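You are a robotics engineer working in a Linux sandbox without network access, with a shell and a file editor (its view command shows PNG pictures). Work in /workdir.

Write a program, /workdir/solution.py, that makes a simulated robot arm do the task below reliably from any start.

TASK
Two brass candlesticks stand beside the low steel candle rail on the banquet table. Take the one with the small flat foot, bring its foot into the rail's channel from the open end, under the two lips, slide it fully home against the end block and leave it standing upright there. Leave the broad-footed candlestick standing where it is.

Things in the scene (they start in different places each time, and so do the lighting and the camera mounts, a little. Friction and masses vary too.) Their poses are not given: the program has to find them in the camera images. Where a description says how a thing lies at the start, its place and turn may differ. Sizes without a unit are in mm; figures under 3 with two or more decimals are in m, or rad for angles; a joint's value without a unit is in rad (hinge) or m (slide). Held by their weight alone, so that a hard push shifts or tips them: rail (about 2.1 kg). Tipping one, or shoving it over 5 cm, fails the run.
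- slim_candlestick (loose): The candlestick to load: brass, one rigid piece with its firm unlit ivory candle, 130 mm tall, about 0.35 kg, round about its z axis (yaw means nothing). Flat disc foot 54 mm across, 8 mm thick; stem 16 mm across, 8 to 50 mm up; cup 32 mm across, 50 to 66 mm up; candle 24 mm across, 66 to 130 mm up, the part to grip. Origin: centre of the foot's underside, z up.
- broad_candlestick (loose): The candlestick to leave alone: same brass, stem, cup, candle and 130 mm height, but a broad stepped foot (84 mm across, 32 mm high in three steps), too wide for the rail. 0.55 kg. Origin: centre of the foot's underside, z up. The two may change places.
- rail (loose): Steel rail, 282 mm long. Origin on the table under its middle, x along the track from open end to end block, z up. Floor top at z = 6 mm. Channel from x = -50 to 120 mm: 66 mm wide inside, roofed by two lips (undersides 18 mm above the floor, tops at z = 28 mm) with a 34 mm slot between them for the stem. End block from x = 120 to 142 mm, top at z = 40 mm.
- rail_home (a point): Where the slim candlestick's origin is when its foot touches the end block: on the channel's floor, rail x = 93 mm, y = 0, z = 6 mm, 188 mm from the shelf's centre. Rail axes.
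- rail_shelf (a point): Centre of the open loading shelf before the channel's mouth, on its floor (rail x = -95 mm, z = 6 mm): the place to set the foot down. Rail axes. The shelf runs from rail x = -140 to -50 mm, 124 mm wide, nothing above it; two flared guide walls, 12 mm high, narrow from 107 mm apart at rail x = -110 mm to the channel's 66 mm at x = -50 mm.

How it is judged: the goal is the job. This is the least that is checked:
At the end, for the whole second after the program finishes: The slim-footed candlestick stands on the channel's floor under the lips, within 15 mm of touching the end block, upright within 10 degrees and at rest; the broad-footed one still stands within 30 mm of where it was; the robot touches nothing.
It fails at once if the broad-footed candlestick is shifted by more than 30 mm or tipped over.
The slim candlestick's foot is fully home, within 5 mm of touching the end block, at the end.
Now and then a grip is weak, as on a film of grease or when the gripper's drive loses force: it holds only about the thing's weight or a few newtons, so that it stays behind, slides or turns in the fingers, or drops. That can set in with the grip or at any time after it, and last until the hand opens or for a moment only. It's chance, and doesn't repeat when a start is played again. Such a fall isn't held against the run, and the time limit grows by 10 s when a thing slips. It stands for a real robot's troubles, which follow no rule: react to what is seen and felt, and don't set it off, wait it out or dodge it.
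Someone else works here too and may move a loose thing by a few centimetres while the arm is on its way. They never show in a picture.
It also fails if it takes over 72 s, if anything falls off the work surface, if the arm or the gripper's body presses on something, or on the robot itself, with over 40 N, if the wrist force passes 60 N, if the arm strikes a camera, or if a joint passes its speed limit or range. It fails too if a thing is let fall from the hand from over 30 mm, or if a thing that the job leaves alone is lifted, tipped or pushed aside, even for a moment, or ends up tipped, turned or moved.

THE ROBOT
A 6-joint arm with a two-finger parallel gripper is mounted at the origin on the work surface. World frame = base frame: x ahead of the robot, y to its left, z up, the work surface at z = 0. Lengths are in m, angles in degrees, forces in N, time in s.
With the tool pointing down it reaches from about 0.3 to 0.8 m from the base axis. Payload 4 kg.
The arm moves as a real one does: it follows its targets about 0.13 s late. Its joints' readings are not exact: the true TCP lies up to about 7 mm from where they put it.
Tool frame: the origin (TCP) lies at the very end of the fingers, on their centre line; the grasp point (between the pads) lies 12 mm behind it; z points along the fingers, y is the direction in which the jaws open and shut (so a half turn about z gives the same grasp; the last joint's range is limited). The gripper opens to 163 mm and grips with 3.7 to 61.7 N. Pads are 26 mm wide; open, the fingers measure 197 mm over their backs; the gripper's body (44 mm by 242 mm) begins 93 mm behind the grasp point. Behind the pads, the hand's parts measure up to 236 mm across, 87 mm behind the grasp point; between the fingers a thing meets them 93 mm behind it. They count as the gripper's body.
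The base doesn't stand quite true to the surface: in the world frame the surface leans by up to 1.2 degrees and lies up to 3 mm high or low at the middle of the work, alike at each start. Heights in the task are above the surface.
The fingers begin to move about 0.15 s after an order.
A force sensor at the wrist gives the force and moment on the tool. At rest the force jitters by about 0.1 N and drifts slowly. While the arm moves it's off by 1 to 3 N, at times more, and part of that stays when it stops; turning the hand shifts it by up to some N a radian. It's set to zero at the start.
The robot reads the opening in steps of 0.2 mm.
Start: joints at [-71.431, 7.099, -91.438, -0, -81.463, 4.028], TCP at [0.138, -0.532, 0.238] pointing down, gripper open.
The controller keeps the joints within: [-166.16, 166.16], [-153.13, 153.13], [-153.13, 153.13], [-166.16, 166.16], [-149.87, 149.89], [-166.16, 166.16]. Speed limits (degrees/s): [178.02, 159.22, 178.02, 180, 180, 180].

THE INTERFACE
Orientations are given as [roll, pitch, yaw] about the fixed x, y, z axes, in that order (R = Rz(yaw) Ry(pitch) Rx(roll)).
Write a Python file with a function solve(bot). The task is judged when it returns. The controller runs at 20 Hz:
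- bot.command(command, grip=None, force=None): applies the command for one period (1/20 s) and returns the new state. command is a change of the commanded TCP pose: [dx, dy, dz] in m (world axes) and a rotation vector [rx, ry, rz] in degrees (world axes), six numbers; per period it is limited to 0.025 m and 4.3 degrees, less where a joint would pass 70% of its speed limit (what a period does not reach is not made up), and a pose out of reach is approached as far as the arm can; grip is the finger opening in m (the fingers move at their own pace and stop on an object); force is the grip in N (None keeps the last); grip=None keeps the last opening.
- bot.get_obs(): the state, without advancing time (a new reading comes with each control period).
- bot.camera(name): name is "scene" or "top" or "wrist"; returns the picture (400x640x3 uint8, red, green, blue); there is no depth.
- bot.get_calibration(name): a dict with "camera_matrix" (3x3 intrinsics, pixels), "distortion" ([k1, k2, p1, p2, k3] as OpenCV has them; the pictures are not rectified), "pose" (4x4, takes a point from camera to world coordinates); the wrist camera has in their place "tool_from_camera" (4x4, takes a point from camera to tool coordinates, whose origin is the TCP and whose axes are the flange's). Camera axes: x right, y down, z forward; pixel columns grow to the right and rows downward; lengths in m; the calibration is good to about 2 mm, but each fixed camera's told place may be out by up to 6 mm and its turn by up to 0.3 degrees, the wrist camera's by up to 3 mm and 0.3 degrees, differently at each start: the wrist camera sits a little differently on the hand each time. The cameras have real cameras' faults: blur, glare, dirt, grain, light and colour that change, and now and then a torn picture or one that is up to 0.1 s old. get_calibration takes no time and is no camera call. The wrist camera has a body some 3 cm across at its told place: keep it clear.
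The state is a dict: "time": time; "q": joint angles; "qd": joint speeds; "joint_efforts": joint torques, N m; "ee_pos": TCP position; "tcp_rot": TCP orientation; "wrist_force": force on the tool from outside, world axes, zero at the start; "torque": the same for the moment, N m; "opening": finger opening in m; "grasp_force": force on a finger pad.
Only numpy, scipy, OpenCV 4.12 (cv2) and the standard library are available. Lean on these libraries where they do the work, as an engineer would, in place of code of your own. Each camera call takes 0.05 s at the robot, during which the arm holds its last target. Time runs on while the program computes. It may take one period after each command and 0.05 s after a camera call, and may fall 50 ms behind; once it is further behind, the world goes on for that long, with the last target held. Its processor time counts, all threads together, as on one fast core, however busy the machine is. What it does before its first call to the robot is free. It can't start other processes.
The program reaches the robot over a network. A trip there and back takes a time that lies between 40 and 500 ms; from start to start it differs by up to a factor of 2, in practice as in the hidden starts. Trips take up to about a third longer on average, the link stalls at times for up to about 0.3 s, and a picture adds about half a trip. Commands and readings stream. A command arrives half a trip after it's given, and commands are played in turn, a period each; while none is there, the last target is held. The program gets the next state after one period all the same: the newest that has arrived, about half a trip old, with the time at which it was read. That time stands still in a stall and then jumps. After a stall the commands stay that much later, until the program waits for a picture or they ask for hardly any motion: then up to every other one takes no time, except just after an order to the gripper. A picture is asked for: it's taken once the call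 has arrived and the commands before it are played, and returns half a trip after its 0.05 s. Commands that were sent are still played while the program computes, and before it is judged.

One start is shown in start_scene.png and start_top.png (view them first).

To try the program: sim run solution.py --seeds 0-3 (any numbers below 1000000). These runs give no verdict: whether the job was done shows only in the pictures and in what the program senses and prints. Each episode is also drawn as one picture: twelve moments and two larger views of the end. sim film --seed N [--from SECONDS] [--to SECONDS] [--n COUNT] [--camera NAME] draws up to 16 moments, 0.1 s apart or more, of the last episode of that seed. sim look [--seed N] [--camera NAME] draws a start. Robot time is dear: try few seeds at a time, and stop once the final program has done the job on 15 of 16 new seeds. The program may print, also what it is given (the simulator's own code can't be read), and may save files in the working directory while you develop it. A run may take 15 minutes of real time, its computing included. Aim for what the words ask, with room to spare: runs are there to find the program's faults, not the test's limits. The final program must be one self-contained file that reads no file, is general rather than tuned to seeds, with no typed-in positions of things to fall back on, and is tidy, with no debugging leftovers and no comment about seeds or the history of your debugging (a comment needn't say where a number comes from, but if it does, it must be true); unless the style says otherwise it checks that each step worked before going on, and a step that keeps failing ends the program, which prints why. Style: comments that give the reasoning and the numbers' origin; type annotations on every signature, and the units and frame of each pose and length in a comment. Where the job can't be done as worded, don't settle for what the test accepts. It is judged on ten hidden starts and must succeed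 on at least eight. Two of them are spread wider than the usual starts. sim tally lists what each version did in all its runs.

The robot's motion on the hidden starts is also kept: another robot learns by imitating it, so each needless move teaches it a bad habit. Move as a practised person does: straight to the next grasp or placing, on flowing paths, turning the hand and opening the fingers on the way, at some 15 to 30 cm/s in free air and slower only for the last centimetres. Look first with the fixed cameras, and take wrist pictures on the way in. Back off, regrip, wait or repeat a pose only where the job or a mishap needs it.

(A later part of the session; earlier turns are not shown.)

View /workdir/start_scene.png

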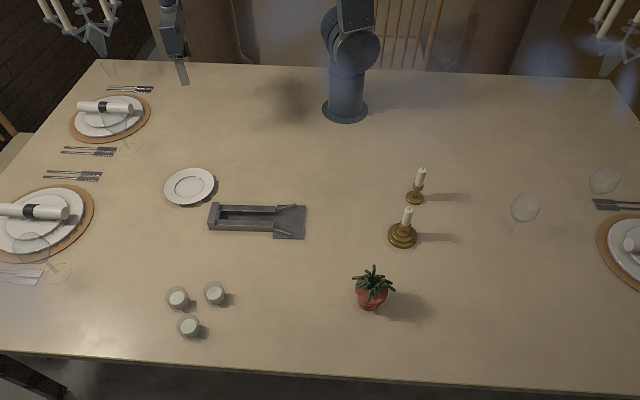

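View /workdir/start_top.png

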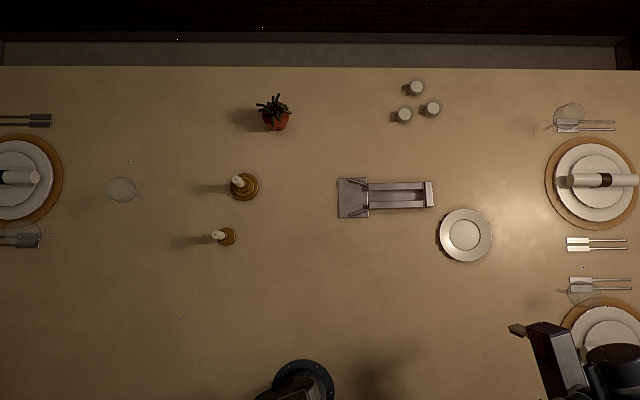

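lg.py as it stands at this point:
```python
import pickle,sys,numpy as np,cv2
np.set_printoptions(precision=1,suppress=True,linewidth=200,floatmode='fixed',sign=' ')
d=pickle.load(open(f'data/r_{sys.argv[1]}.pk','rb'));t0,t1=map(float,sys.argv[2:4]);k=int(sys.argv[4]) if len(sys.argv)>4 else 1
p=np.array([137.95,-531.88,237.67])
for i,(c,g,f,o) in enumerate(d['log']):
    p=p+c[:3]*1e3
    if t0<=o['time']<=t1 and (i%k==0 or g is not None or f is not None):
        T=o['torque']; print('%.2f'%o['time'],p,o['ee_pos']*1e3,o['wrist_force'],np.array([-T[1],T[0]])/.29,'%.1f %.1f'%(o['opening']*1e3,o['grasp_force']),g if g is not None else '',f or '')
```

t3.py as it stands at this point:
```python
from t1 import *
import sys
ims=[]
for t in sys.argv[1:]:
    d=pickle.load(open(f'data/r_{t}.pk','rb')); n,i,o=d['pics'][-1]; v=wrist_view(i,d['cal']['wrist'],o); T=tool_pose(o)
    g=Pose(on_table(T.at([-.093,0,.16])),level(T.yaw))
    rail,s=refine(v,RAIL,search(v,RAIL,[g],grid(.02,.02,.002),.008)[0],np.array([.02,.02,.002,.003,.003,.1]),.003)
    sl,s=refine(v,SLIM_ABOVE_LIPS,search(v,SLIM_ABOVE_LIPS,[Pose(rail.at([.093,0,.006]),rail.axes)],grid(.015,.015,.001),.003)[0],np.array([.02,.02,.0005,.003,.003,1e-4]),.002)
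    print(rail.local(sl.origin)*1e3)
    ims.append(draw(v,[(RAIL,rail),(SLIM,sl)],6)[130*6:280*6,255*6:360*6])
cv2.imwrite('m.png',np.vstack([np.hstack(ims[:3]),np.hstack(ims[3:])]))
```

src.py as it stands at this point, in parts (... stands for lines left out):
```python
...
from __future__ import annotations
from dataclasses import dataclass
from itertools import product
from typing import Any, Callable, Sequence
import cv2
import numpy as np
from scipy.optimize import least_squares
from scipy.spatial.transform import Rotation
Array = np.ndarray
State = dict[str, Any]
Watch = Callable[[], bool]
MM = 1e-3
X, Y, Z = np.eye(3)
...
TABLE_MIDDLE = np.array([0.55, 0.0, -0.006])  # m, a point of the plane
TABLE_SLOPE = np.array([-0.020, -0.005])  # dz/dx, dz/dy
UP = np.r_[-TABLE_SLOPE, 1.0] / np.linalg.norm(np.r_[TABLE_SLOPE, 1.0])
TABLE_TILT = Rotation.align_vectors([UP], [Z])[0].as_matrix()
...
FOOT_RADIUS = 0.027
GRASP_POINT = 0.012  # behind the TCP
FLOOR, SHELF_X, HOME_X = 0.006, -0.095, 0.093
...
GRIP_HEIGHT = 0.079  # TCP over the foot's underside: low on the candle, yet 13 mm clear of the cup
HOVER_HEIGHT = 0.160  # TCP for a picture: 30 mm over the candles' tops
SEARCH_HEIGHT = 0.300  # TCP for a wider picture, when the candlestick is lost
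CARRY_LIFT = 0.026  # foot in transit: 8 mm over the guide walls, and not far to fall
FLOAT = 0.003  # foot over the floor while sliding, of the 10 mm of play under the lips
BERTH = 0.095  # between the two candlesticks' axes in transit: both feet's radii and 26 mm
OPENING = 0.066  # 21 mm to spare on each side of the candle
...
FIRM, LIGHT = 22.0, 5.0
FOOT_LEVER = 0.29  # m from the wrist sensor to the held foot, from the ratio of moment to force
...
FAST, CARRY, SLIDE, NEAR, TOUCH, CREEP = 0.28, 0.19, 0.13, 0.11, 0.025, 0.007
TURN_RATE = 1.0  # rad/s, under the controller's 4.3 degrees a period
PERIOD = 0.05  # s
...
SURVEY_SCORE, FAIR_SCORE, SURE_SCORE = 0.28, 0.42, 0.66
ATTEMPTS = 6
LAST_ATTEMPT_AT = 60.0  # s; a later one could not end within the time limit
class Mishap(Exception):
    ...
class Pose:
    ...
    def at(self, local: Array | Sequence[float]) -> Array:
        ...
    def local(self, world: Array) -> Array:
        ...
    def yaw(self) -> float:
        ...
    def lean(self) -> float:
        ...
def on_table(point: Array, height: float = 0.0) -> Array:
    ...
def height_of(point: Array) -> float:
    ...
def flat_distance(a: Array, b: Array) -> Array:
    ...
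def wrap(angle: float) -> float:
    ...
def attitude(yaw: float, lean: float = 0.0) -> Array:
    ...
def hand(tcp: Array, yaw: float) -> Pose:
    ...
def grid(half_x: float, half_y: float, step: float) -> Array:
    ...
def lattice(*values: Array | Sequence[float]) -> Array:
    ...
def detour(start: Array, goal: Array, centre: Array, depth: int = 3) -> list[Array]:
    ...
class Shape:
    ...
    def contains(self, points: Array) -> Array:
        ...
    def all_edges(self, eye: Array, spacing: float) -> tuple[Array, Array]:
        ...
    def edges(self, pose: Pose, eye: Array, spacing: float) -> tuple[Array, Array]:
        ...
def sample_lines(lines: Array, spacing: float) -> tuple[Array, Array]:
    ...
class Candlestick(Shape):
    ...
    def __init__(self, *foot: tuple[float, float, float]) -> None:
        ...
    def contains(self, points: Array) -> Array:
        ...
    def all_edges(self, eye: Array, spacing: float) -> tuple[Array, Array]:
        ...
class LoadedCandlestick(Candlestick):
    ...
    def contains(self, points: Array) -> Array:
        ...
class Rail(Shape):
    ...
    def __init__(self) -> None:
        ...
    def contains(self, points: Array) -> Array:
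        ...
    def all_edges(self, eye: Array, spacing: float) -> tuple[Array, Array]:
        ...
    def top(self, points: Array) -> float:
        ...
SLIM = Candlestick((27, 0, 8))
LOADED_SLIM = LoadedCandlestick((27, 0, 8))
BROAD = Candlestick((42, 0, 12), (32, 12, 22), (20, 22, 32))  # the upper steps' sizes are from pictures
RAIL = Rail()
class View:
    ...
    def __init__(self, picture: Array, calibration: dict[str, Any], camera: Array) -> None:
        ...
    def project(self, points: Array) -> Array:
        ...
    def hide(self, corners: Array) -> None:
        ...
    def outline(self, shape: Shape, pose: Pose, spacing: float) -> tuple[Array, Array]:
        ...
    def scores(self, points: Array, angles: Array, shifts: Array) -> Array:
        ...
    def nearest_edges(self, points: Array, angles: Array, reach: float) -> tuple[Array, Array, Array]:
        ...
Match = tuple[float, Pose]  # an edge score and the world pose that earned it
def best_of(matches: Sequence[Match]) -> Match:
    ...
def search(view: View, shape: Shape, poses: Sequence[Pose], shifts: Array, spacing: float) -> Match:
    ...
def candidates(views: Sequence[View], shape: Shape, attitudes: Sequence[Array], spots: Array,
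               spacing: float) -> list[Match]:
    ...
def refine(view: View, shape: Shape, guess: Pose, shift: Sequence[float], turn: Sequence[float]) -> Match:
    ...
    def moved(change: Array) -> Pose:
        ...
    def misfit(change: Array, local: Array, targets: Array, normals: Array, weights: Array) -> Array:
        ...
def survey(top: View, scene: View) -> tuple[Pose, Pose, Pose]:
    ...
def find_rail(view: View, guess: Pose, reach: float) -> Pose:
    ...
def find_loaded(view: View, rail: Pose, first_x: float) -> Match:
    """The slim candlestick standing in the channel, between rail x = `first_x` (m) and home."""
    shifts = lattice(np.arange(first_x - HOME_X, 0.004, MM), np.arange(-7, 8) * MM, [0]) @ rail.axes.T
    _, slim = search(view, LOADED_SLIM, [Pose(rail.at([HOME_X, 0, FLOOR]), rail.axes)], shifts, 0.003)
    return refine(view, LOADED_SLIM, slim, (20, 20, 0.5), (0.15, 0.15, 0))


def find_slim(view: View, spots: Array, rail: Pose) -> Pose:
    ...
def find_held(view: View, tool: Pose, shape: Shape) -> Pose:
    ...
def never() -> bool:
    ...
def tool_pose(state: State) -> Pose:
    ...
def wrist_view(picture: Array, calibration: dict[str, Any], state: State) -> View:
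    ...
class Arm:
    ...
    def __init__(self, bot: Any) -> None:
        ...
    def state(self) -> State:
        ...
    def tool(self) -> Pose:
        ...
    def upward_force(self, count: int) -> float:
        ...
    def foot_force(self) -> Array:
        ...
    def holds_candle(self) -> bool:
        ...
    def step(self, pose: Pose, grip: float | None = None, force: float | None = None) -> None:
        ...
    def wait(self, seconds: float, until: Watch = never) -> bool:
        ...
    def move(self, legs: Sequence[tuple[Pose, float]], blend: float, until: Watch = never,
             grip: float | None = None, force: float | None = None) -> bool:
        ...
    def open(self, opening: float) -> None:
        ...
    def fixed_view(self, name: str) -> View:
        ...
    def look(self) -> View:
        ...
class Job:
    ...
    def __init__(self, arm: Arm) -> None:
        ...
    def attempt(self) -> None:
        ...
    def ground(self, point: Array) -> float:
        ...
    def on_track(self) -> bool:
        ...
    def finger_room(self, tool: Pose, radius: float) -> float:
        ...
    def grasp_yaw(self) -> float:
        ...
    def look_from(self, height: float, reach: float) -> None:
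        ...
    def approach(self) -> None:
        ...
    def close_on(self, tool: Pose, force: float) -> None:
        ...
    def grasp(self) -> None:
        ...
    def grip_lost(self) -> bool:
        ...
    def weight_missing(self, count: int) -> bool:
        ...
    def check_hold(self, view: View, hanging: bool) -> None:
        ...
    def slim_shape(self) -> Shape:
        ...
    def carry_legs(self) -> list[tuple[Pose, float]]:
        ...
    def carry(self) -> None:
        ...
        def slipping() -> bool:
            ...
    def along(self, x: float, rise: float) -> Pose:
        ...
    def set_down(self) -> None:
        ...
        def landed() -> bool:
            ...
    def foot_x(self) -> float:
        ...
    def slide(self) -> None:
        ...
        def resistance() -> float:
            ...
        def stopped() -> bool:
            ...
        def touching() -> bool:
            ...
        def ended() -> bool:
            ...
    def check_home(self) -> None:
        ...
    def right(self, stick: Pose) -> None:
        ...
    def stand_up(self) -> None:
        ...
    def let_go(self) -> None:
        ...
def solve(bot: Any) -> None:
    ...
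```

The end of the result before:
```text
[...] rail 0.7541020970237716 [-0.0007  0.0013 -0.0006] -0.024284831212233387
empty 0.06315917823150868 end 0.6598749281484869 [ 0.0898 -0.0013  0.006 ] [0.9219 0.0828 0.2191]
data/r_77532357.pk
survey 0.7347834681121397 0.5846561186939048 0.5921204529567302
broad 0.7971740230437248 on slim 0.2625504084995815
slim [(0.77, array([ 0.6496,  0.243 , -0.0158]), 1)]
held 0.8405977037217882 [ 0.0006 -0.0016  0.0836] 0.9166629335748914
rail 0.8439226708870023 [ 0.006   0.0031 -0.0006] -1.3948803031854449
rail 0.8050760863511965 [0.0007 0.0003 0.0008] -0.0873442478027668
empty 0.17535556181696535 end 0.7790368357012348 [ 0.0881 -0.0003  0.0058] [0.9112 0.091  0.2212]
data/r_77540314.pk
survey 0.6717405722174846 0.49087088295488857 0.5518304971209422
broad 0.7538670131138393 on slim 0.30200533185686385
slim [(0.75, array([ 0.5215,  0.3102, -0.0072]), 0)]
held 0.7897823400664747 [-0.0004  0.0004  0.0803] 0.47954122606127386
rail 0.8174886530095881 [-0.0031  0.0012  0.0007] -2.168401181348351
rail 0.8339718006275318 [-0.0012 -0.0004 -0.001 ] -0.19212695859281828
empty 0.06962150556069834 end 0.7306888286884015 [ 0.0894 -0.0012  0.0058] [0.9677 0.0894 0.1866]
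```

```bash
cd /workdir; sed -i 's/slim, (20, 20, 0.5), (0.15, 0.15, 0))/slim, (20, 20, 0), (0, 0, 0))/' src.py; cat src.py harness.py > dev.py; sim run dev.py --seeds 12-15 | tee out.txt
cat > t3.py <<'E'
from src import *
import sys,pickle
ims=[]
for t in sys.argv[1:]:
    d=pickle.load(open(f'data/r_{t}.pk','rb')); n,i,o=d['pics'][-1]; v=wrist_view(i,d['cal']['wrist'],o); T=tool_pose(o)
    rail=find_rail(v,Pose(on_table(T.at([-.04,0,.16])),attitude(T.yaw)),.012); s,sl=find_loaded(v,rail,.04); print(s,rail.local(sl.origin)*1e3)
    z=7; im=cv2.undistort(i,d['cal']['wrist']['camera_matrix'],d['cal']['wrist']['distortion'])[...,::-1]
    im=(255*(cv2.resize(im,None,fx=z,fy=z,interpolation=cv2.INTER_CUBIC)/255.)**.7).astype(np.uint8)
    for m,pose in ((RAIL,rail),(LOADED_SLIM,sl)):
        for u in (v.project(v.outline(m,pose,.003)[0])+.5)*z-.5: cv2.circle(im,tuple(np.round(u).astype(int)),1,(0,255,0),-1)
    ims.append(im[70*z:180*z,260*z:370*z])
cv2.imwrite('m.png',np.vstack([np.hstack(ims[:2]),np.hstack(ims[2:4])]))
E
python3 t3.py $(grep ' log ' out.txt | awk '{print $2}')
```

View /workdir/m.png

```text
seed 12: ran (25.91 s, 1.02 s of it while the program computed)
  peaks (forces smoothed over 0.04 s; joint_speed as a share of its limit): {'wrist_N': 9.04, 'joint_speed': 0.29}
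  printed:
    survey 0.7376540009404572 0.5997523189296383 0.6058858748169038
    broad 0.31487992881000904 [ 0.09    0.221  -0.0029]
    slim [(0.79, array([ 0.5773,  0.3392, -0.0098]), 0)]
    held 0.802687187415327 [0.0033 0.0004 0.079 ] 0.6982255430795555
    held 0.7988314383370536 [0.0028 0.0004 0.0801] 0.7421763525023896
    held 0.796356201171875 [0.0027 0.0004 0.08  ] 0.6575929489224164
    At 10.6 s the candlestick keeps catching on something.
    held 0.7949660728717672 [0.0026 0.0003 0.0805] 0.7168499680001889
    broad 0.35293297479616714 [-0.006   0.006   0.0001]
    slim [(0.8, array([ 0.5826,  0.2797, -0.0082]), 1)]
    held 0.7944221047794118 [0.0003 0.0006 0.0797] 0.3543039166583033
    rail 0.819228270343531 [ 0.0059 -0.0035  0.0017] -0.41630192851621456
    floor 0.0008958418430569239 19.95
    home 0.09303088907250014 0.9273629566593075 22.2917
    rail 0.8254696949418768 [-0.0005  0.0011  0.0016] 0.056766988062855475
    end 0.7178457459407066 [ 0.0916 -0.0004  0.006 ]
    Done: the slim candlestick stands 1.4 mm from the end block.
    log 8278380399
seed 13: ran (27.97 s, 2.32 s of it while the program computed)
  peaks (forces smoothed over 0.04 s; joint_speed as a share of its limit): {'wrist_N': 14.01, 'joint_speed': 0.25}; upsets: ['slim_candlestick was moved 32 mm at 4.9 s']
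  printed:
    survey 0.6163615643138617 0.5127930198926383 0.5143258017847883
    broad 0.7450721170554382 [-0.005  -0.003   0.0001]
    slim [(0.8, array([ 0.6367,  0.1506, -0.0112]), 1)]
    held 0.8183068169487847 [0.0022 0.0015 0.0808] 0.905225091219802
    rail 0.8480918255974265 [ 0.0063 -0.0051  0.0011] -1.491626812387659
    floor 0.006997367521685466 12.2083
    home 0.09354250538035487 1.520879166679546 15.1167
    rail 0.7931788905604824 [-0.0011  0.0009 -0.0009] -0.1251731184644556
    end 0.6955064183516468 [ 0.0886 -0.0017  0.006 ]
    At 17.6 s the candlestick is not seen standing against the end block.
    broad 0.2912939226669473 [ 0.1005 -0.4794  0.0004]
    slim [(0.5, array([ 0.5382, -0.287 , -0.0042]), 1), (0.72, array([ 0.5381, -0.2873,  0.0017]), 0), (0.44, array([ 0.5547, -0.2591,  0.0027]), 6), (0.19, array([ 0.6332, -0.205 ,  0.0219]), 96)]
    held 0.7078750353901326 [-0.0006  0.0029  0.0837] 1.1156803642981568
    floor 0.0007496538140081363 23.0667
    home 0.09336082659830572 1.2014576887297592 24.075
    rail 0.7908156980951149 [-0.0003 -0.0002 -0.0013] 0.005526502950086717
    end 0.6712706716437089 [ 0.0925 -0.0003  0.006 ]
    Done: the slim candlestick stands 0.5 mm from the end block.
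    log 8278414036
seed 14: ran (25.22 s, 1.05 s of it while the program computed)
  peaks (forces smoothed over 0.04 s; joint_speed as a share of its limit): {'wrist_N': 12.19, 'joint_speed': 0.32}
  printed:
    survey 0.586943867894608 0.5015422778954766 0.4842567572863462
    broad 0.6941918683198333 [-0.006  -0.012   0.0002]
    slim [(0.71, array([ 0.3719,  0.2853, -0.0039]), 0)]
    held 0.7345104108537946 [0.0022 0.0018 0.0791] 0.5474177928227707
    held 0.7457192958086386 [0.0019 0.0018 0.0793] 0.7034475786714567
    held 0.743005599098644 [0.0019 0.0019 0.0791] 0.6926705348414199
    At 10.3 s the candlestick keeps catching on something.
    held 0.7482011290802353 [0.0019 0.0017 0.0796] 0.7264418439031284
    broad 0.7946893601190477 [ 0.006   0.     -0.0001]
    slim [(0.75, array([ 0.3996,  0.2338, -0.0044]), 0)]
    held 0.7592189855742872 [-0.0003  0.0014  0.0803] 0.3789909094316867
    rail 0.8106009585439209 [ 0.0071 -0.0065  0.0012] 0.9670979710114492
    floor 0.001152779344674496 19.1917
    home 0.09374361456047597 1.5080523185748749 21.7333
    rail 0.8193522747297932 [-0.0011  0.0007 -0.0001] -0.13828468329250565
    end 0.7397046930649701 [0.0908 0.0001 0.006 ]
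    Done: the slim candlestick stands 2.2 mm from the end block.
    log 8278440955
seed 15: ran (16.54 s, 0.95 s of it while the program computed)
  peaks (forces smoothed over 0.04 s; joint_speed as a share of its limit): {'wrist_N': 14.85, 'joint_speed': 0.3}
  printed:
    survey 0.7432651251134739 0.6346742685831972 0.6276630265638512
    broad 0.31198553730257983 [-0.101  -0.183   0.0029]
    slim [(0.78, array([ 0.5032,  0.0808, -0.0052]), 0)]
    held 0.8252003409645774 [ 0.0021 -0.0015  0.0791] 0.8674626634685746
    rail 0.8337828153722426 [0.006  0.0014 0.0022] -1.3926725311915829
    floor -0.0002867664547053662 10.2917
    home 0.09246191912650747 0.94486252910263 12.725
    rail 0.7813951896898674 [-0.0023  0.0006 -0.0003] -0.09213400143312991
    end 0.683360168899315 [0.0928 0.0017 0.006 ]
    Done: the slim candlestick stands 0.2 mm from the end block.
    log 8278380334
seed 12 drawn, picture: /workdir/pics/film_31_12.png
seed 13 drawn, picture: /workdir/pics/film_31_13.png
seed 14 drawn, picture: /workdir/pics/film_31_14.png
seed 15 drawn, picture: /workdir/pics/film_31_15.png
4 run
rail 0.8254189548722233 [-0.00242258  0.00370191  0.0015832 ] 0.06190208541828487
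0.7151793303313079 [91.62539442 -0.45698927  6.        ]
rail 0.7910826349832926 [-0.001817    0.00311461 -0.00123061] 0.01440113916150304
0.6838085203242481 [ 9.23764041e+01 -4.76797012e-02  6.00000000e+00]
rail 0.8192136836231203 [-0.00219104  0.00352236 -0.00013594] -0.16181357959294637
0.7397002051858341 [90.81890418  0.12184045  6.        ]
rail 0.7814077666311553 [-0.00455589  0.0026551  -0.00031463] -0.09215654583335511
0.6827626435653024 [92.77812217  1.71966219  6.        ]
```

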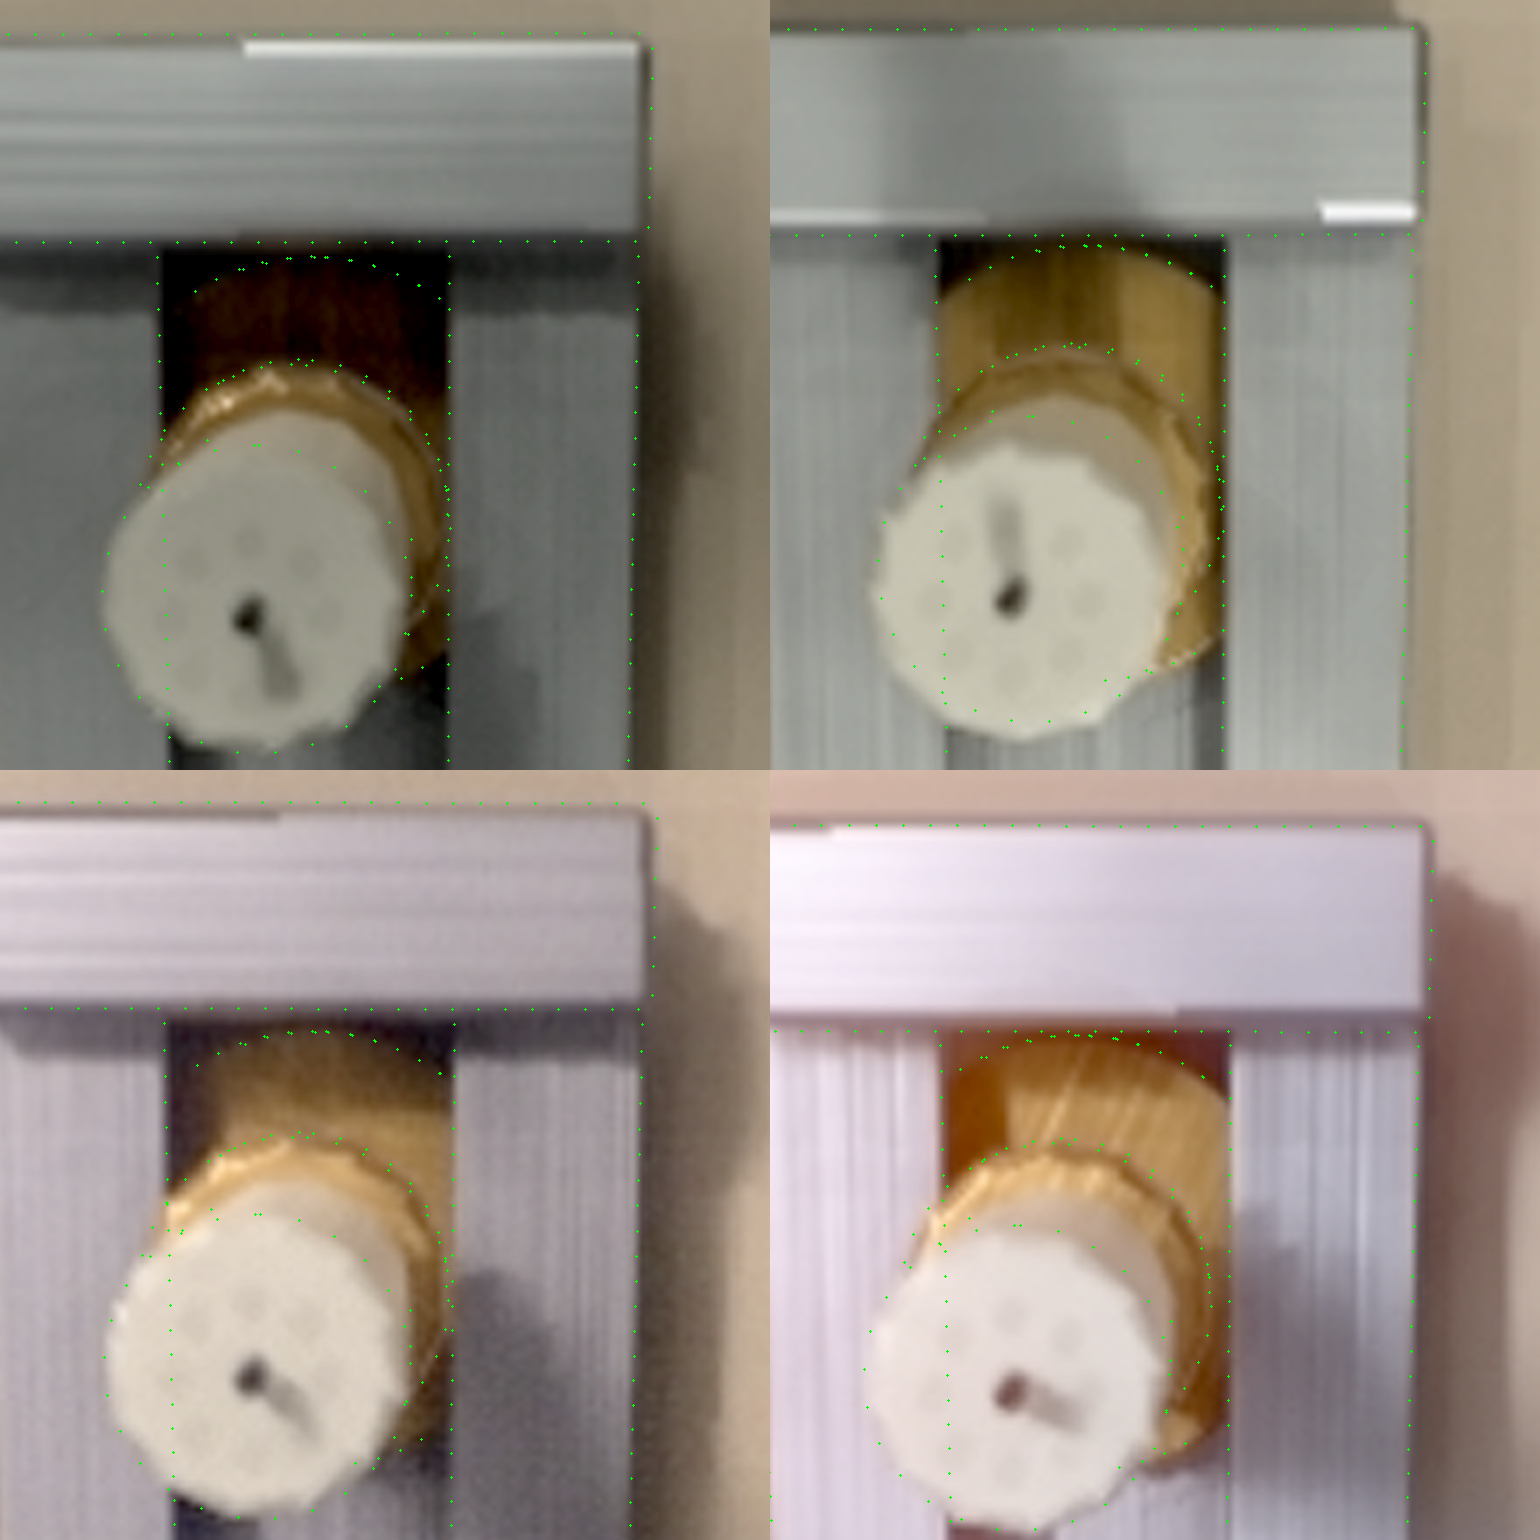

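```bash
cd /workdir; python3 lg.py 8278380399 7.2 8.6; echo; python3 lg.py 8278414036 11.2 16.2; echo;  python3 lg.py 8278440955 21.3 22.8
```

```text
7.23 [ 580.3  341.3   69.4] [ 580.8  341.1   71.1] [-0.1  0.3  0.3] [ 0.1 -0.1] 56.7 0.0  
7.29 [ 580.3  341.3   69.4] [ 580.8  341.1   71.0] [-0.2  0.3  0.3] [ 0.1 -0.1] 46.2 0.0  
7.36 [ 580.3  341.3   69.4] [ 580.7  341.0   70.9] [-0.3  0.2  0.6] [ 0.2 -0.1] 33.5 0.0  
7.40 [ 580.3  341.3   69.4] [ 580.6  341.0   70.8] [-5.2 -0.3  3.0] [-2.6 -0.0] 25.3 1.1  
7.46 [ 580.3  341.3   69.4] [ 580.7  341.0   70.7] [-0.6  0.3  3.5] [ 0.1 -0.1] 23.5 22.0  
7.51 [ 580.3  341.3   69.5] [ 580.7  341.1   70.7] [-0.8  0.2  4.7] [-0.1 -0.0] 23.5 22.0  
7.55 [ 580.3  341.3   69.8] [ 580.7  341.1   70.7] [-0.7  0.2  4.5] [-0.1 -0.0] 23.5 22.0  
7.61 [ 580.3  341.3   70.4] [ 580.7  341.1   70.7] [-1.0  0.2  4.4] [-0.1 -0.0] 23.5 22.0  
7.66 [ 580.3  341.3   71.7] [ 580.7  341.1   70.7] [-0.9  0.3  4.6] [-0.1  0.0] 23.5 22.0  
7.71 [ 580.3  341.3   73.7] [ 580.7  341.1   70.7] [-0.9  0.4  4.6] [-0.1  0.0] 23.5 22.0  
7.76 [ 580.3  341.3   76.4] [ 580.7  341.1   70.7] [-0.9  0.3  4.5] [-0.1  0.0] 23.5 22.0  
7.79 [ 580.3  341.3   79.7] [ 580.7  341.1   70.7] [-0.9  0.3  4.6] [-0.1  0.0] 23.5 22.0  
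7.83 [ 580.4  340.9   83.3] [ 580.7  341.1   70.7] [-1.1  0.1  4.6] [-0.1 -0.0] 23.5 22.0  
7.87 [ 580.5  339.7   86.7] [ 580.7  341.1   70.7] [-0.9  0.4  4.5] [-0.0 -0.0] 23.5 22.0  
7.94 [ 580.8  337.3   89.7] [ 580.6  341.0   70.7] [ 0.2  0.6  3.6] [ 0.7  0.2] 23.5 22.0  
8.00 [ 581.3  333.4   92.1] [ 579.7  340.4   70.8] [ 0.8  0.4 -1.9] [ 1.2  0.1] 23.5 22.0  
8.06 [ 582.0  327.8   93.7] [ 578.0  339.3   71.8] [-1.0 -0.4 -5.0] [ 0.1 -0.3] 23.5 22.0  
8.10 [ 582.9  320.6   94.7] [ 577.2  338.7   73.5] [-1.7  0.0 -5.3] [-0.1 -0.2] 23.5 22.0  
8.16 [ 583.9  312.3   95.2] [ 577.5  338.4   77.8] [-1.5  0.5 -5.6] [-0.1 -0.0] 23.5 22.0  
8.21 [ 585.0  303.2   95.4] [ 578.5  337.9   82.5] [-0.3  2.1 -4.7] [-0.0  0.3] 23.5 22.0  
8.25 [ 586.2  293.9   95.4] [ 579.7  336.8   86.5] [ 1.2  1.1 -4.1] [ 0.2  0.3] 23.5 22.0  
8.30 [ 587.4  284.4   95.4] [ 581.5  334.4   91.2] [-0.8 -0.2 -4.3] [-0.1  0.3] 23.5 22.0  
8.35 [ 587.4  284.4   95.4] [ 583.8  330.5   95.3] [ 0.1  1.5 -3.4] [ 0.3  0.6] 23.5 22.0  
8.41 [ 587.4  284.4   95.4] [ 585.3  323.2   97.9] [ 0.5  1.2 -2.3] [ 0.3  0.5] 23.5 22.0  
8.46 [ 587.4  284.4   95.4] [ 585.5  314.6   98.3] [ 0.1  1.8 -3.4] [ 0.2  0.2] 23.5 22.0  

11.29 [581.0 -83.4  96.7] [581.2 -83.2  97.6] [ 0.5  0.6 -3.7] [ 0.1 -0.0] 23.5 22.0  5.0
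11.34 [580.7 -85.2  96.7] [581.3 -83.2  97.6] [ 0.4  0.5 -3.8] [ 0.0  0.0] 23.5 22.0  
11.41 [580.2 -88.9  96.7] [581.3 -83.2  97.6] [ 0.4  0.6 -3.6] [ 0.0  0.0] 23.5 22.0  
11.46 [579.4 -93.8  96.6] [581.3 -83.2  97.6] [ 0.4  0.5 -3.7] [ 0.0  0.0] 23.5 22.0  
11.52 [578.7 -99.0  96.2] [581.3 -83.2  97.6] [ 0.4  0.5 -3.8] [ 0.0 -0.0] 23.5 22.0  
11.57 [ 578.1 -103.1   94.8] [581.3 -83.2  97.6] [ 0.2  0.6 -3.9] [ 0.0  0.0] 23.5 22.0  
11.61 [ 577.6 -105.6   91.7] [581.3 -83.2  97.6] [ 0.2  0.5 -3.8] [-0.1  0.0] 23.9 5.0  
11.62 [ 577.4 -106.5   87.5] [581.3 -83.2  97.6] [ 0.1  0.6 -4.0] [-0.1  0.0] 23.9 5.0  
11.72 [ 577.3 -106.7   83.5] [581.2 -83.6  97.6] [ 0.4  0.9 -3.6] [ 0.1  0.2] 23.9 5.0  
11.77 [ 577.3 -106.7   80.7] [581.0 -84.7  97.6] [ 0.3  1.7 -3.6] [ 0.1  0.3] 23.9 5.0  
11.80 [ 577.2 -106.7   79.0] [580.8 -86.2  97.5] [ 0.2  1.6 -3.7] [ 0.1  0.4] 23.9 5.0  
11.84 [ 577.2 -106.8   78.0] [580.5 -88.9  97.5] [ 1.6  1.5 -9.7] [ 0.4  0.4] 23.9 5.0  
11.89 [ 577.2 -106.8   77.3] [579.8 -93.1  97.3] [ 1.5  0.1 -3.6] [ 0.6  0.2] 23.9 5.0  
11.93 [ 577.2 -106.8   76.9] [579.2 -96.5  97.2] [ 1.1 -0.3 -3.0] [-0.1 -0.4] 23.9 5.0  
11.98 [ 577.2 -106.8   76.9] [ 578.8 -100.2   96.9] [ 0.3 -0.4 -4.4] [-0.2  0.1] 23.9 5.0  
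12.03 [ 577.2 -106.8   76.9] [ 578.9 -102.8   96.5] [ 0.3  0.2 -4.2] [-0.1  0.1] 23.9 5.0  
12.07 [ 577.2 -106.8   76.9] [ 579.2 -105.4   95.3] [-0.1 -0.7 -3.3] [-0.1 -0.5] 23.9 5.0  
12.12 [ 577.2 -106.8   76.9] [ 579.2 -106.8   93.2] [ 1.0  0.2 -2.7] [ 0.2 -0.1] 23.9 5.0  
12.16 [ 577.2 -106.8   76.9] [ 579.0 -107.5   90.1] [ 0.7  0.4 -3.0] [ 0.2 -0.1] 23.9 5.0  
12.21 [ 577.2 -106.8   76.9] [ 578.2 -107.7   86.0] [ 3.5  0.3  7.8] [ 2.2 -0.6] 23.9 5.0  
12.30 [ 577.2 -106.8   77.0] [ 578.1 -107.9   81.4] [  0.9   0.1  10.5] [ 0.3 -0.1] 23.9 5.0  22.0
12.35 [ 577.2 -106.8   77.4] [ 578.1 -107.9   80.3] [-0.6  0.9 10.1] [-0.8  0.1] 23.9 5.0  
12.40 [ 577.2 -106.8   78.4] [ 578.1 -107.9   79.7] [-1.0  0.8 10.8] [-1.1  0.3] 23.9 5.0  
12.47 [ 577.2 -106.9   80.0] [ 578.1 -107.9   79.5] [-1.4  1.0 11.6] [-1.5  0.3] 23.9 5.0  
12.52 [ 577.2 -107.0   81.9] [ 578.1 -107.9   79.4] [-1.7  0.9 11.4] [-1.6  0.3] 23.9 5.0  
12.57 [ 577.2 -107.2   83.8] [ 578.1 -107.8   79.4] [-1.8  0.9 11.4] [-1.6  0.4] 23.9 5.0  
12.62 [ 577.1 -107.8   85.6] [ 578.1 -107.9   79.4] [-2.6  1.2 13.9] [-2.5  0.5] 23.5 22.0  
12.66 [ 576.8 -109.8   87.1] [ 578.1 -107.9   79.4] [-2.6  1.2 14.0] [-2.5  0.5] 23.5 22.0  
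12.71 [ 576.0 -113.4   88.0] [ 578.1 -107.9   79.4] [-2.6  1.2 14.0] [-2.5  0.6] 23.5 22.0  
12.77 [ 575.0 -118.6   88.4] [ 578.1 -107.9   79.4] [-2.6  1.1 13.8] [-2.5  0.5] 23.5 22.0  
12.82 [ 573.7 -124.7   88.5] [ 578.1 -107.9   79.4] [-2.7  1.1 13.9] [-2.5  0.5] 23.5 22.0  
12.86 [ 572.5 -131.1   88.6] [ 578.1 -107.9   79.4] [-2.0  1.1 13.5] [-2.1  0.5] 23.5 22.0  
12.91 [ 571.2 -137.5   88.6] [ 578.0 -107.8   79.5] [ 1.8  0.2  3.6] [ 0.8 -0.1] 23.5 22.0  
12.95 [ 569.9 -143.9   88.7] [ 577.4 -107.8   79.7] [ 0.3  0.9 -3.8] [ 0.1  0.1] 23.5 22.0  
12.95 [ 568.6 -150.2   88.8] [ 577.4 -107.8   79.7] [ 0.3  0.9 -3.8] [ 0.1  0.1] 23.5 22.0  
12.98 [ 567.3 -156.6   88.8] [ 576.5 -107.7   80.1] [ 0.6  1.3 -2.8] [ 0.2  0.1] 23.5 22.0  
13.03 [ 566.0 -163.0   88.9] [ 575.4 -107.8   81.0] [-0.1  0.1 -3.0] [-0.1  0.0] 23.5 22.0  
13.14 [ 564.7 -169.3   88.9] [ 574.5 -109.9   83.8] [ 0.1  0.7 -3.6] [-0.0  0.4] 23.5 22.0  
13.19 [ 563.4 -175.7   89.0] [ 574.5 -112.8   85.6] [-0.1  0.5 -2.9] [ 0.1  0.4] 23.5 22.0  
13.24 [ 562.1 -182.1   89.0] [ 574.4 -117.3   87.2] [ 0.8  0.7 -3.1] [ 0.2  0.4] 23.5 22.0  
13.32 [ 560.8 -188.4   89.1] [ 573.5 -126.0   88.7] [-0.0  0.8 -3.1] [ 0.1  0.1] 23.5 22.0  
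13.37 [ 559.5 -194.8   89.2] [ 572.3 -132.4   89.0] [-0.2  1.1 -2.6] [ 0.0 -0.0] 23.5 22.0  
13.41 [ 558.2 -201.2   89.2] [ 571.2 -137.9   89.3] [-0.0 -0.4 -4.8] [ 0.1 -0.0] 23.5 22.0  
13.46 [ 556.9 -207.6   89.3] [ 569.9 -144.4   89.6] [-0.1 -0.3 -5.3] [ 0.0 -0.0] 23.5 22.0  
13.50 [ 555.6 -213.9   89.3] [ 568.9 -149.8   90.0] [-0.9  0.0 -5.3] [ 0.2 -0.1] 23.5 22.0  
13.51 [ 554.3 -220.3   89.4] [ 568.7 -150.8   90.1] [-0.5 -0.9 -8.5] [ 0.0  0.2] 23.5 22.0  
13.51 [ 553.0 -226.7   89.4] [ 568.7 -150.8   90.1] [-0.5 -0.9 -8.5] [ 0.0  0.2] 23.5 22.0  
13.51 [ 551.8 -233.0   89.5] [ 568.7 -150.8   90.1] [-0.5 -0.9 -8.5] [ 0.0  0.2] 23.5 22.0  
13.51 [ 550.5 -239.4   89.6] [ 568.7 -150.8   90.1] [-0.5 -0.9 -8.5] [ 0.0  0.2] 23.5 22.0  
13.77 [ 549.2 -245.8   89.6] [ 562.1 -183.5   90.4] [ 1.8  0.9 -6.2] [-0.0  0.5] 23.5 22.0  
13.82 [ 547.9 -252.1   89.7] [ 561.1 -189.7   90.5] [ 0.1 -1.1 -6.0] [-0.1 -0.0] 23.5 22.0  
13.87 [ 546.6 -258.5   89.7] [ 560.4 -193.9   90.5] [ 0.0 -0.7 -4.1] [-0.1 -0.3] 23.5 22.0  
13.91 [ 545.3 -264.9   89.8] [ 560.1 -195.6   90.5] [-0.1 -0.5 -3.8] [-0.0 -0.2] 23.5 22.0  
13.96 [ 544.0 -271.1   89.8] [ 559.9 -196.6   90.5] [ 0.5  0.8 -3.6] [ 0.1  0.3] 23.5 22.0  
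13.99 [ 542.9 -276.6   89.9] [ 559.6 -197.7   90.5] [ 0.5  1.9 -4.5] [ 0.1  0.7] 23.5 22.0  
14.04 [ 542.0 -280.9   89.9] [ 558.7 -201.1   90.5] [ 0.7  1.6 -4.0] [-0.1  0.6] 23.5 22.0  
14.09 [ 541.4 -283.8   90.0] [ 557.7 -206.2   90.6] [-0.3  1.4 -4.2] [ 0.0  0.4] 23.5 22.0  
14.14 [ 541.1 -285.6   90.0] [ 556.5 -212.4   90.7] [-0.5  0.5 -4.3] [ 0.0  0.1] 23.5 22.0  
14.19 [ 540.8 -286.9   90.0] [ 555.2 -219.0   90.7] [-0.1  2.1 -4.0] [ 0.1  0.0] 23.5 22.0  
14.27 [ 540.6 -288.2   90.0] [ 553.2 -229.2   90.6] [-0.0  0.4 -4.2] [ 0.0 -0.0] 23.5 22.0  
14.32 [ 540.3 -289.4   90.0] [ 551.7 -235.8   90.5] [-0.1  0.9 -5.0] [-0.0 -0.0] 23.5 22.0  
14.37 [ 540.1 -290.4   90.0] [ 550.3 -242.2   90.5] [ 1.6  0.4 -3.8] [ 0.0 -0.0] 23.5 22.0  
14.41 [ 539.9 -291.2   90.0] [ 549.1 -247.5   90.4] [ 0.7  1.2 -3.3] [ 0.0 -0.0] 23.5 22.0  
14.46 [ 539.8 -291.7   90.0] [ 547.8 -253.8   90.5] [ 0.6 -0.3 -3.7] [ 0.0  0.0] 23.5 22.0  
14.51 [ 539.8 -291.9   90.0] [ 546.5 -260.1   90.5] [ 0.1  0.2 -4.0] [ 0.0 -0.0] 23.5 22.0  
14.52 [ 539.8 -291.9   90.0] [ 546.3 -261.2   90.5] [ 1.0  0.5 -3.8] [ 0.0  0.0] 23.5 22.0  
14.57 [ 539.8 -291.9   90.0] [ 545.1 -267.4   90.6] [ 1.4  0.2 -4.1] [-0.0 -0.1] 23.5 22.0  
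14.62 [ 539.8 -291.9   90.0] [ 543.9 -273.2   90.7] [ 1.6 -0.8 -3.9] [ 0.0 -0.2] 23.5 22.0  
14.70 [ 539.8 -291.9   90.0] [ 542.4 -281.0   90.7] [ 0.2 -0.3 -4.0] [-0.1 -0.3] 23.5 22.0  
14.77 [ 539.8 -291.9   90.0] [ 541.5 -284.9   90.6] [ 0.3  0.1 -3.3] [ 0.0 -0.2] 23.5 22.0  
14.82 [ 539.8 -291.9   90.0] [ 541.1 -286.6   90.5] [-0.0 -0.4 -3.4] [-0.0 -0.0] 23.5 22.0  
14.85 [ 539.8 -291.9   90.0] [ 540.9 -287.4   90.6] [ 0.1 -0.1 -3.7] [ 0.0 -0.0] 23.5 22.0  
14.90 [ 539.8 -291.9   90.0] [ 540.6 -288.5   90.7] [-0.1  0.2 -3.7] [ 0.1 -0.0] 23.5 22.0  
14.95 [ 539.8 -291.9   90.0] [ 540.4 -289.5   90.8] [ 0.1  0.5 -3.4] [ 0.0  0.0] 23.5 22.0  
15.00 [ 539.8 -291.9   90.0] [ 540.3 -290.4   90.9] [ 0.5  0.9 -3.8] [ 0.0  0.4] 23.5 22.0  
15.07 [ 539.8 -291.9   90.0] [ 540.2 -291.3   91.0] [ 0.2  1.4 -3.3] [ 0.3  1.3] 23.5 22.0  
15.12 [ 539.8 -292.1   90.0] [ 540.1 -291.7   91.0] [ 0.5  2.0 -3.2] [ 0.3  1.7] 23.5 22.0  
15.17 [ 539.8 -292.1   89.7] [ 540.1 -291.9   91.0] [ 0.5  2.4 -3.0] [ 0.4  1.9] 23.5 22.0  5.0
15.22 [ 539.7 -292.1   88.8] [ 540.1 -291.9   90.9] [ 0.7  2.4 -3.2] [ 0.5  1.9] 23.5 22.0  
15.25 [ 539.7 -292.1   87.5] [ 540.1 -292.0   90.9] [ 0.8  2.7 -3.2] [ 0.5  1.9] 23.5 22.0  
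15.30 [ 539.7 -292.1   86.5] [ 540.1 -292.0   90.9] [ 0.9  2.8 -3.1] [ 0.5  2.0] 23.5 22.0  
15.35 [ 539.7 -292.1   86.1] [ 540.0 -292.0   90.9] [ 0.8  2.6 -3.1] [ 0.6  2.0] 23.5 22.0  
15.41 [ 539.7 -292.1   86.0] [ 540.0 -292.1   90.9] [ 0.9  2.7 -3.0] [ 0.7  2.1] 23.5 22.0  
15.47 [ 539.7 -292.1   86.0] [ 539.9 -292.2   90.9] [ 0.6  0.8 -3.7] [ 0.1  0.3] 23.9 5.0 0.066 22.0
15.52 [ 539.7 -292.1   86.0] [ 539.9 -292.3   90.9] [ 0.4  1.1 -3.4] [ 0.2  0.3] 23.9 5.0  
15.56 [ 539.7 -292.1   86.0] [ 539.8 -292.4   90.8] [ 0.1  0.9 -3.4] [ 0.2  0.4] 23.9 5.0  
15.60 [ 539.7 -292.1   86.0] [ 539.6 -292.5   90.5] [ 0.3  0.8 -3.5] [ 0.2  0.4] 23.9 5.0  
15.65 [ 539.7 -292.1   86.0] [ 539.5 -292.5   90.0] [ 0.0  0.5 -3.7] [ 0.1  0.5] 23.9 5.0  
15.71 [ 539.7 -292.1   86.0] [ 539.8 -292.6   89.2] [ 0.5  0.8 -3.6] [ 0.0  0.5] 23.9 5.0  
15.76 [ 539.7 -292.1   86.0] [ 540.2 -292.8   88.5] [ 0.8  1.0 -3.8] [ 0.2  0.6] 23.9 5.0  
15.82 [ 539.7 -292.1   86.0] [ 540.4 -292.9   88.0] [ 0.6  1.2 -3.4] [ 0.1  0.9] 23.5 22.0  
15.87 [ 539.7 -292.1   86.0] [ 540.6 -292.9   87.9] [ 0.3  1.4 -3.7] [ 0.1  1.0] 23.5 22.0  
15.88 [ 539.7 -292.1   86.0] [ 540.6 -292.9   87.8] [ 0.4  1.6 -3.6] [-0.0  1.0] 23.5 22.0  
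15.92 [ 539.7 -292.1   86.0] [ 540.7 -293.0   87.9] [ 0.4  1.3 -3.5] [ 0.1  0.8] 23.7 6.4  
15.97 [ 539.7 -292.1   86.0] [ 540.8 -293.3   87.9] [ 0.3  0.5 -0.3] [ 0.1 -0.0] 29.0 0.0  
16.05 [ 539.7 -292.1   86.0] [ 540.9 -293.4   87.9] [ 0.3  0.4  0.2] [ 0.0  0.0] 43.3 0.0  
16.12 [ 539.7 -291.9   86.3] [ 540.7 -293.3   87.7] [ 0.4  0.3  0.5] [ 0.1  0.1] 56.1 0.0  
16.17 [ 539.8 -291.0   87.5] [ 540.4 -293.2   87.4] [ 0.6 -0.1 -0.1] [-0.0  0.1] 62.6 0.0  
16.20 [ 540.1 -288.9   90.4] [ 540.2 -293.1   87.3] [ 0.4  0.2 -0.3] [ 0.1  0.0] 64.3 0.0  

21.34 [ 588.0 -188.3   82.7] [ 585.2 -178.2   83.2] [-0.3 -0.8 -3.8] [ 0.1 -0.2] 23.5 22.0  
21.39 [ 588.0 -188.3   82.7] [ 586.0 -181.0   83.1] [-0.1 -0.5 -3.9] [ 0.1 -0.3] 23.5 22.0  
21.43 [ 588.0 -188.3   82.7] [ 586.4 -182.6   83.1] [ 0.3  0.0 -3.8] [ 0.0 -0.2] 23.5 22.0  
21.49 [ 588.0 -188.3   82.7] [ 586.6 -184.1   83.1] [ 0.1 -0.1 -3.9] [ 0.0 -0.0] 23.5 22.0  
21.53 [ 588.0 -188.3   82.7] [ 586.8 -184.9   83.2] [-0.3 -0.1 -3.6] [ 0.0  0.0] 23.5 22.0  
21.59 [ 588.0 -188.3   82.7] [ 587.2 -186.0   83.5] [ 0.1  0.4 -4.1] [ 0.0 -0.0] 23.5 22.0  
21.63 [ 588.0 -188.3   82.7] [ 587.6 -186.8   83.7] [-0.1  1.0 -3.6] [-0.1  0.4] 23.5 22.0  
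21.68 [ 588.0 -188.3   82.7] [ 587.8 -187.5   83.8] [-0.2  1.4 -3.4] [-0.4  1.1] 23.5 22.0  
21.73 [ 588.0 -188.3   82.7] [ 588.0 -187.9   83.8] [-0.2  2.4 -3.2] [-0.5  1.7] 23.5 22.0  
21.79 [ 588.0 -188.3   82.3] [ 588.1 -188.2   83.6] [-0.3  2.5 -3.1] [-0.5  2.0] 23.5 22.0  5.0
21.83 [ 588.0 -188.3   81.4] [ 588.0 -188.3   83.5] [-0.3  2.5 -3.2] [-0.5  2.1] 23.5 22.0  
21.89 [ 588.0 -188.3   80.2] [ 588.0 -188.3   83.5] [-0.4  2.4 -3.2] [-0.4  2.2] 23.5 22.0  
21.92 [ 588.0 -188.4   79.2] [ 588.0 -188.3   83.5] [-0.4  2.3 -3.0] [-0.4  2.1] 23.5 22.0  
21.96 [ 588.0 -188.4   78.7] [ 588.0 -188.5   83.5] [ 0.0  0.4 -3.6] [ 0.1  0.2] 23.9 5.0  
22.03 [ 587.9 -188.4   78.7] [ 587.9 -188.6   83.4] [-0.1  0.5 -3.2] [-0.0  0.3] 23.9 5.0  
22.08 [ 587.9 -188.4   78.7] [ 587.8 -188.7   83.2] [ 0.0  0.4 -3.6] [-0.1  0.4] 23.9 5.0 0.066 22.0
22.11 [ 587.9 -188.4   78.7] [ 587.8 -188.7   83.0] [ 0.2  0.4 -3.5] [-0.1  0.3] 23.9 5.0  
22.18 [ 587.9 -188.4   78.7] [ 588.1 -188.8   82.0] [-0.5  0.9 -3.6] [-0.1  0.4] 23.9 5.0  
22.23 [ 587.9 -188.4   78.7] [ 588.5 -188.9   81.3] [-0.4  1.3 -3.5] [-0.1  0.9] 23.5 22.1  
22.28 [ 587.9 -188.4   78.7] [ 588.6 -188.9   80.7] [-0.6  0.9 -3.4] [-0.3  1.0] 23.5 22.0  
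22.34 [ 587.9 -188.4   78.7] [ 588.8 -189.0   80.4] [-0.4  0.9 -3.0] [-0.4  1.1] 23.5 22.0  
22.38 [ 587.9 -188.4   78.7] [ 588.9 -189.0   80.4] [-0.5  1.0 -2.7] [-0.4  0.9] 23.7 6.4  
22.43 [ 587.9 -188.4   78.7] [ 589.2 -189.2   80.4] [-0.3  0.3 -0.2] [ 0.0 -0.0] 29.0 0.0  
22.48 [ 587.9 -188.4   78.7] [ 589.3 -189.3   80.5] [ 0.1  0.1  0.2] [ 0.1 -0.0] 37.1 0.0  
22.52 [ 587.9 -188.2   78.9] [ 589.3 -189.3   80.5] [ 0.2  0.1 -0.1] [ 0.1 -0.0] 43.3 0.0  
22.58 [ 587.6 -187.3   80.2] [ 589.3 -189.3   80.4] [ 0.0  0.2  0.1] [ 0.0  0.0] 56.1 0.0  
22.64 [ 586.9 -185.3   83.1] [ 589.1 -189.2   80.3] [ 0.2  0.0 -0.1] [ 0.0  0.0] 63.2 0.0  
22.68 [ 585.7 -182.0   87.9] [ 588.8 -189.2   80.1] [ 0.4  0.3  0.2] [ 0.1  0.0] 64.8 0.0  
22.74 [ 584.2 -177.6   94.3] [ 588.5 -189.1   79.8] [ 0.3  0.2 -0.1] [ 0.0 -0.0] 65.7 0.0  
22.79 [ 582.4 -172.5  101.7] [ 588.4 -189.1   79.6] [ 0.4  0.2  0.1] [ 0.0  0.0] 65.9 0.0
```

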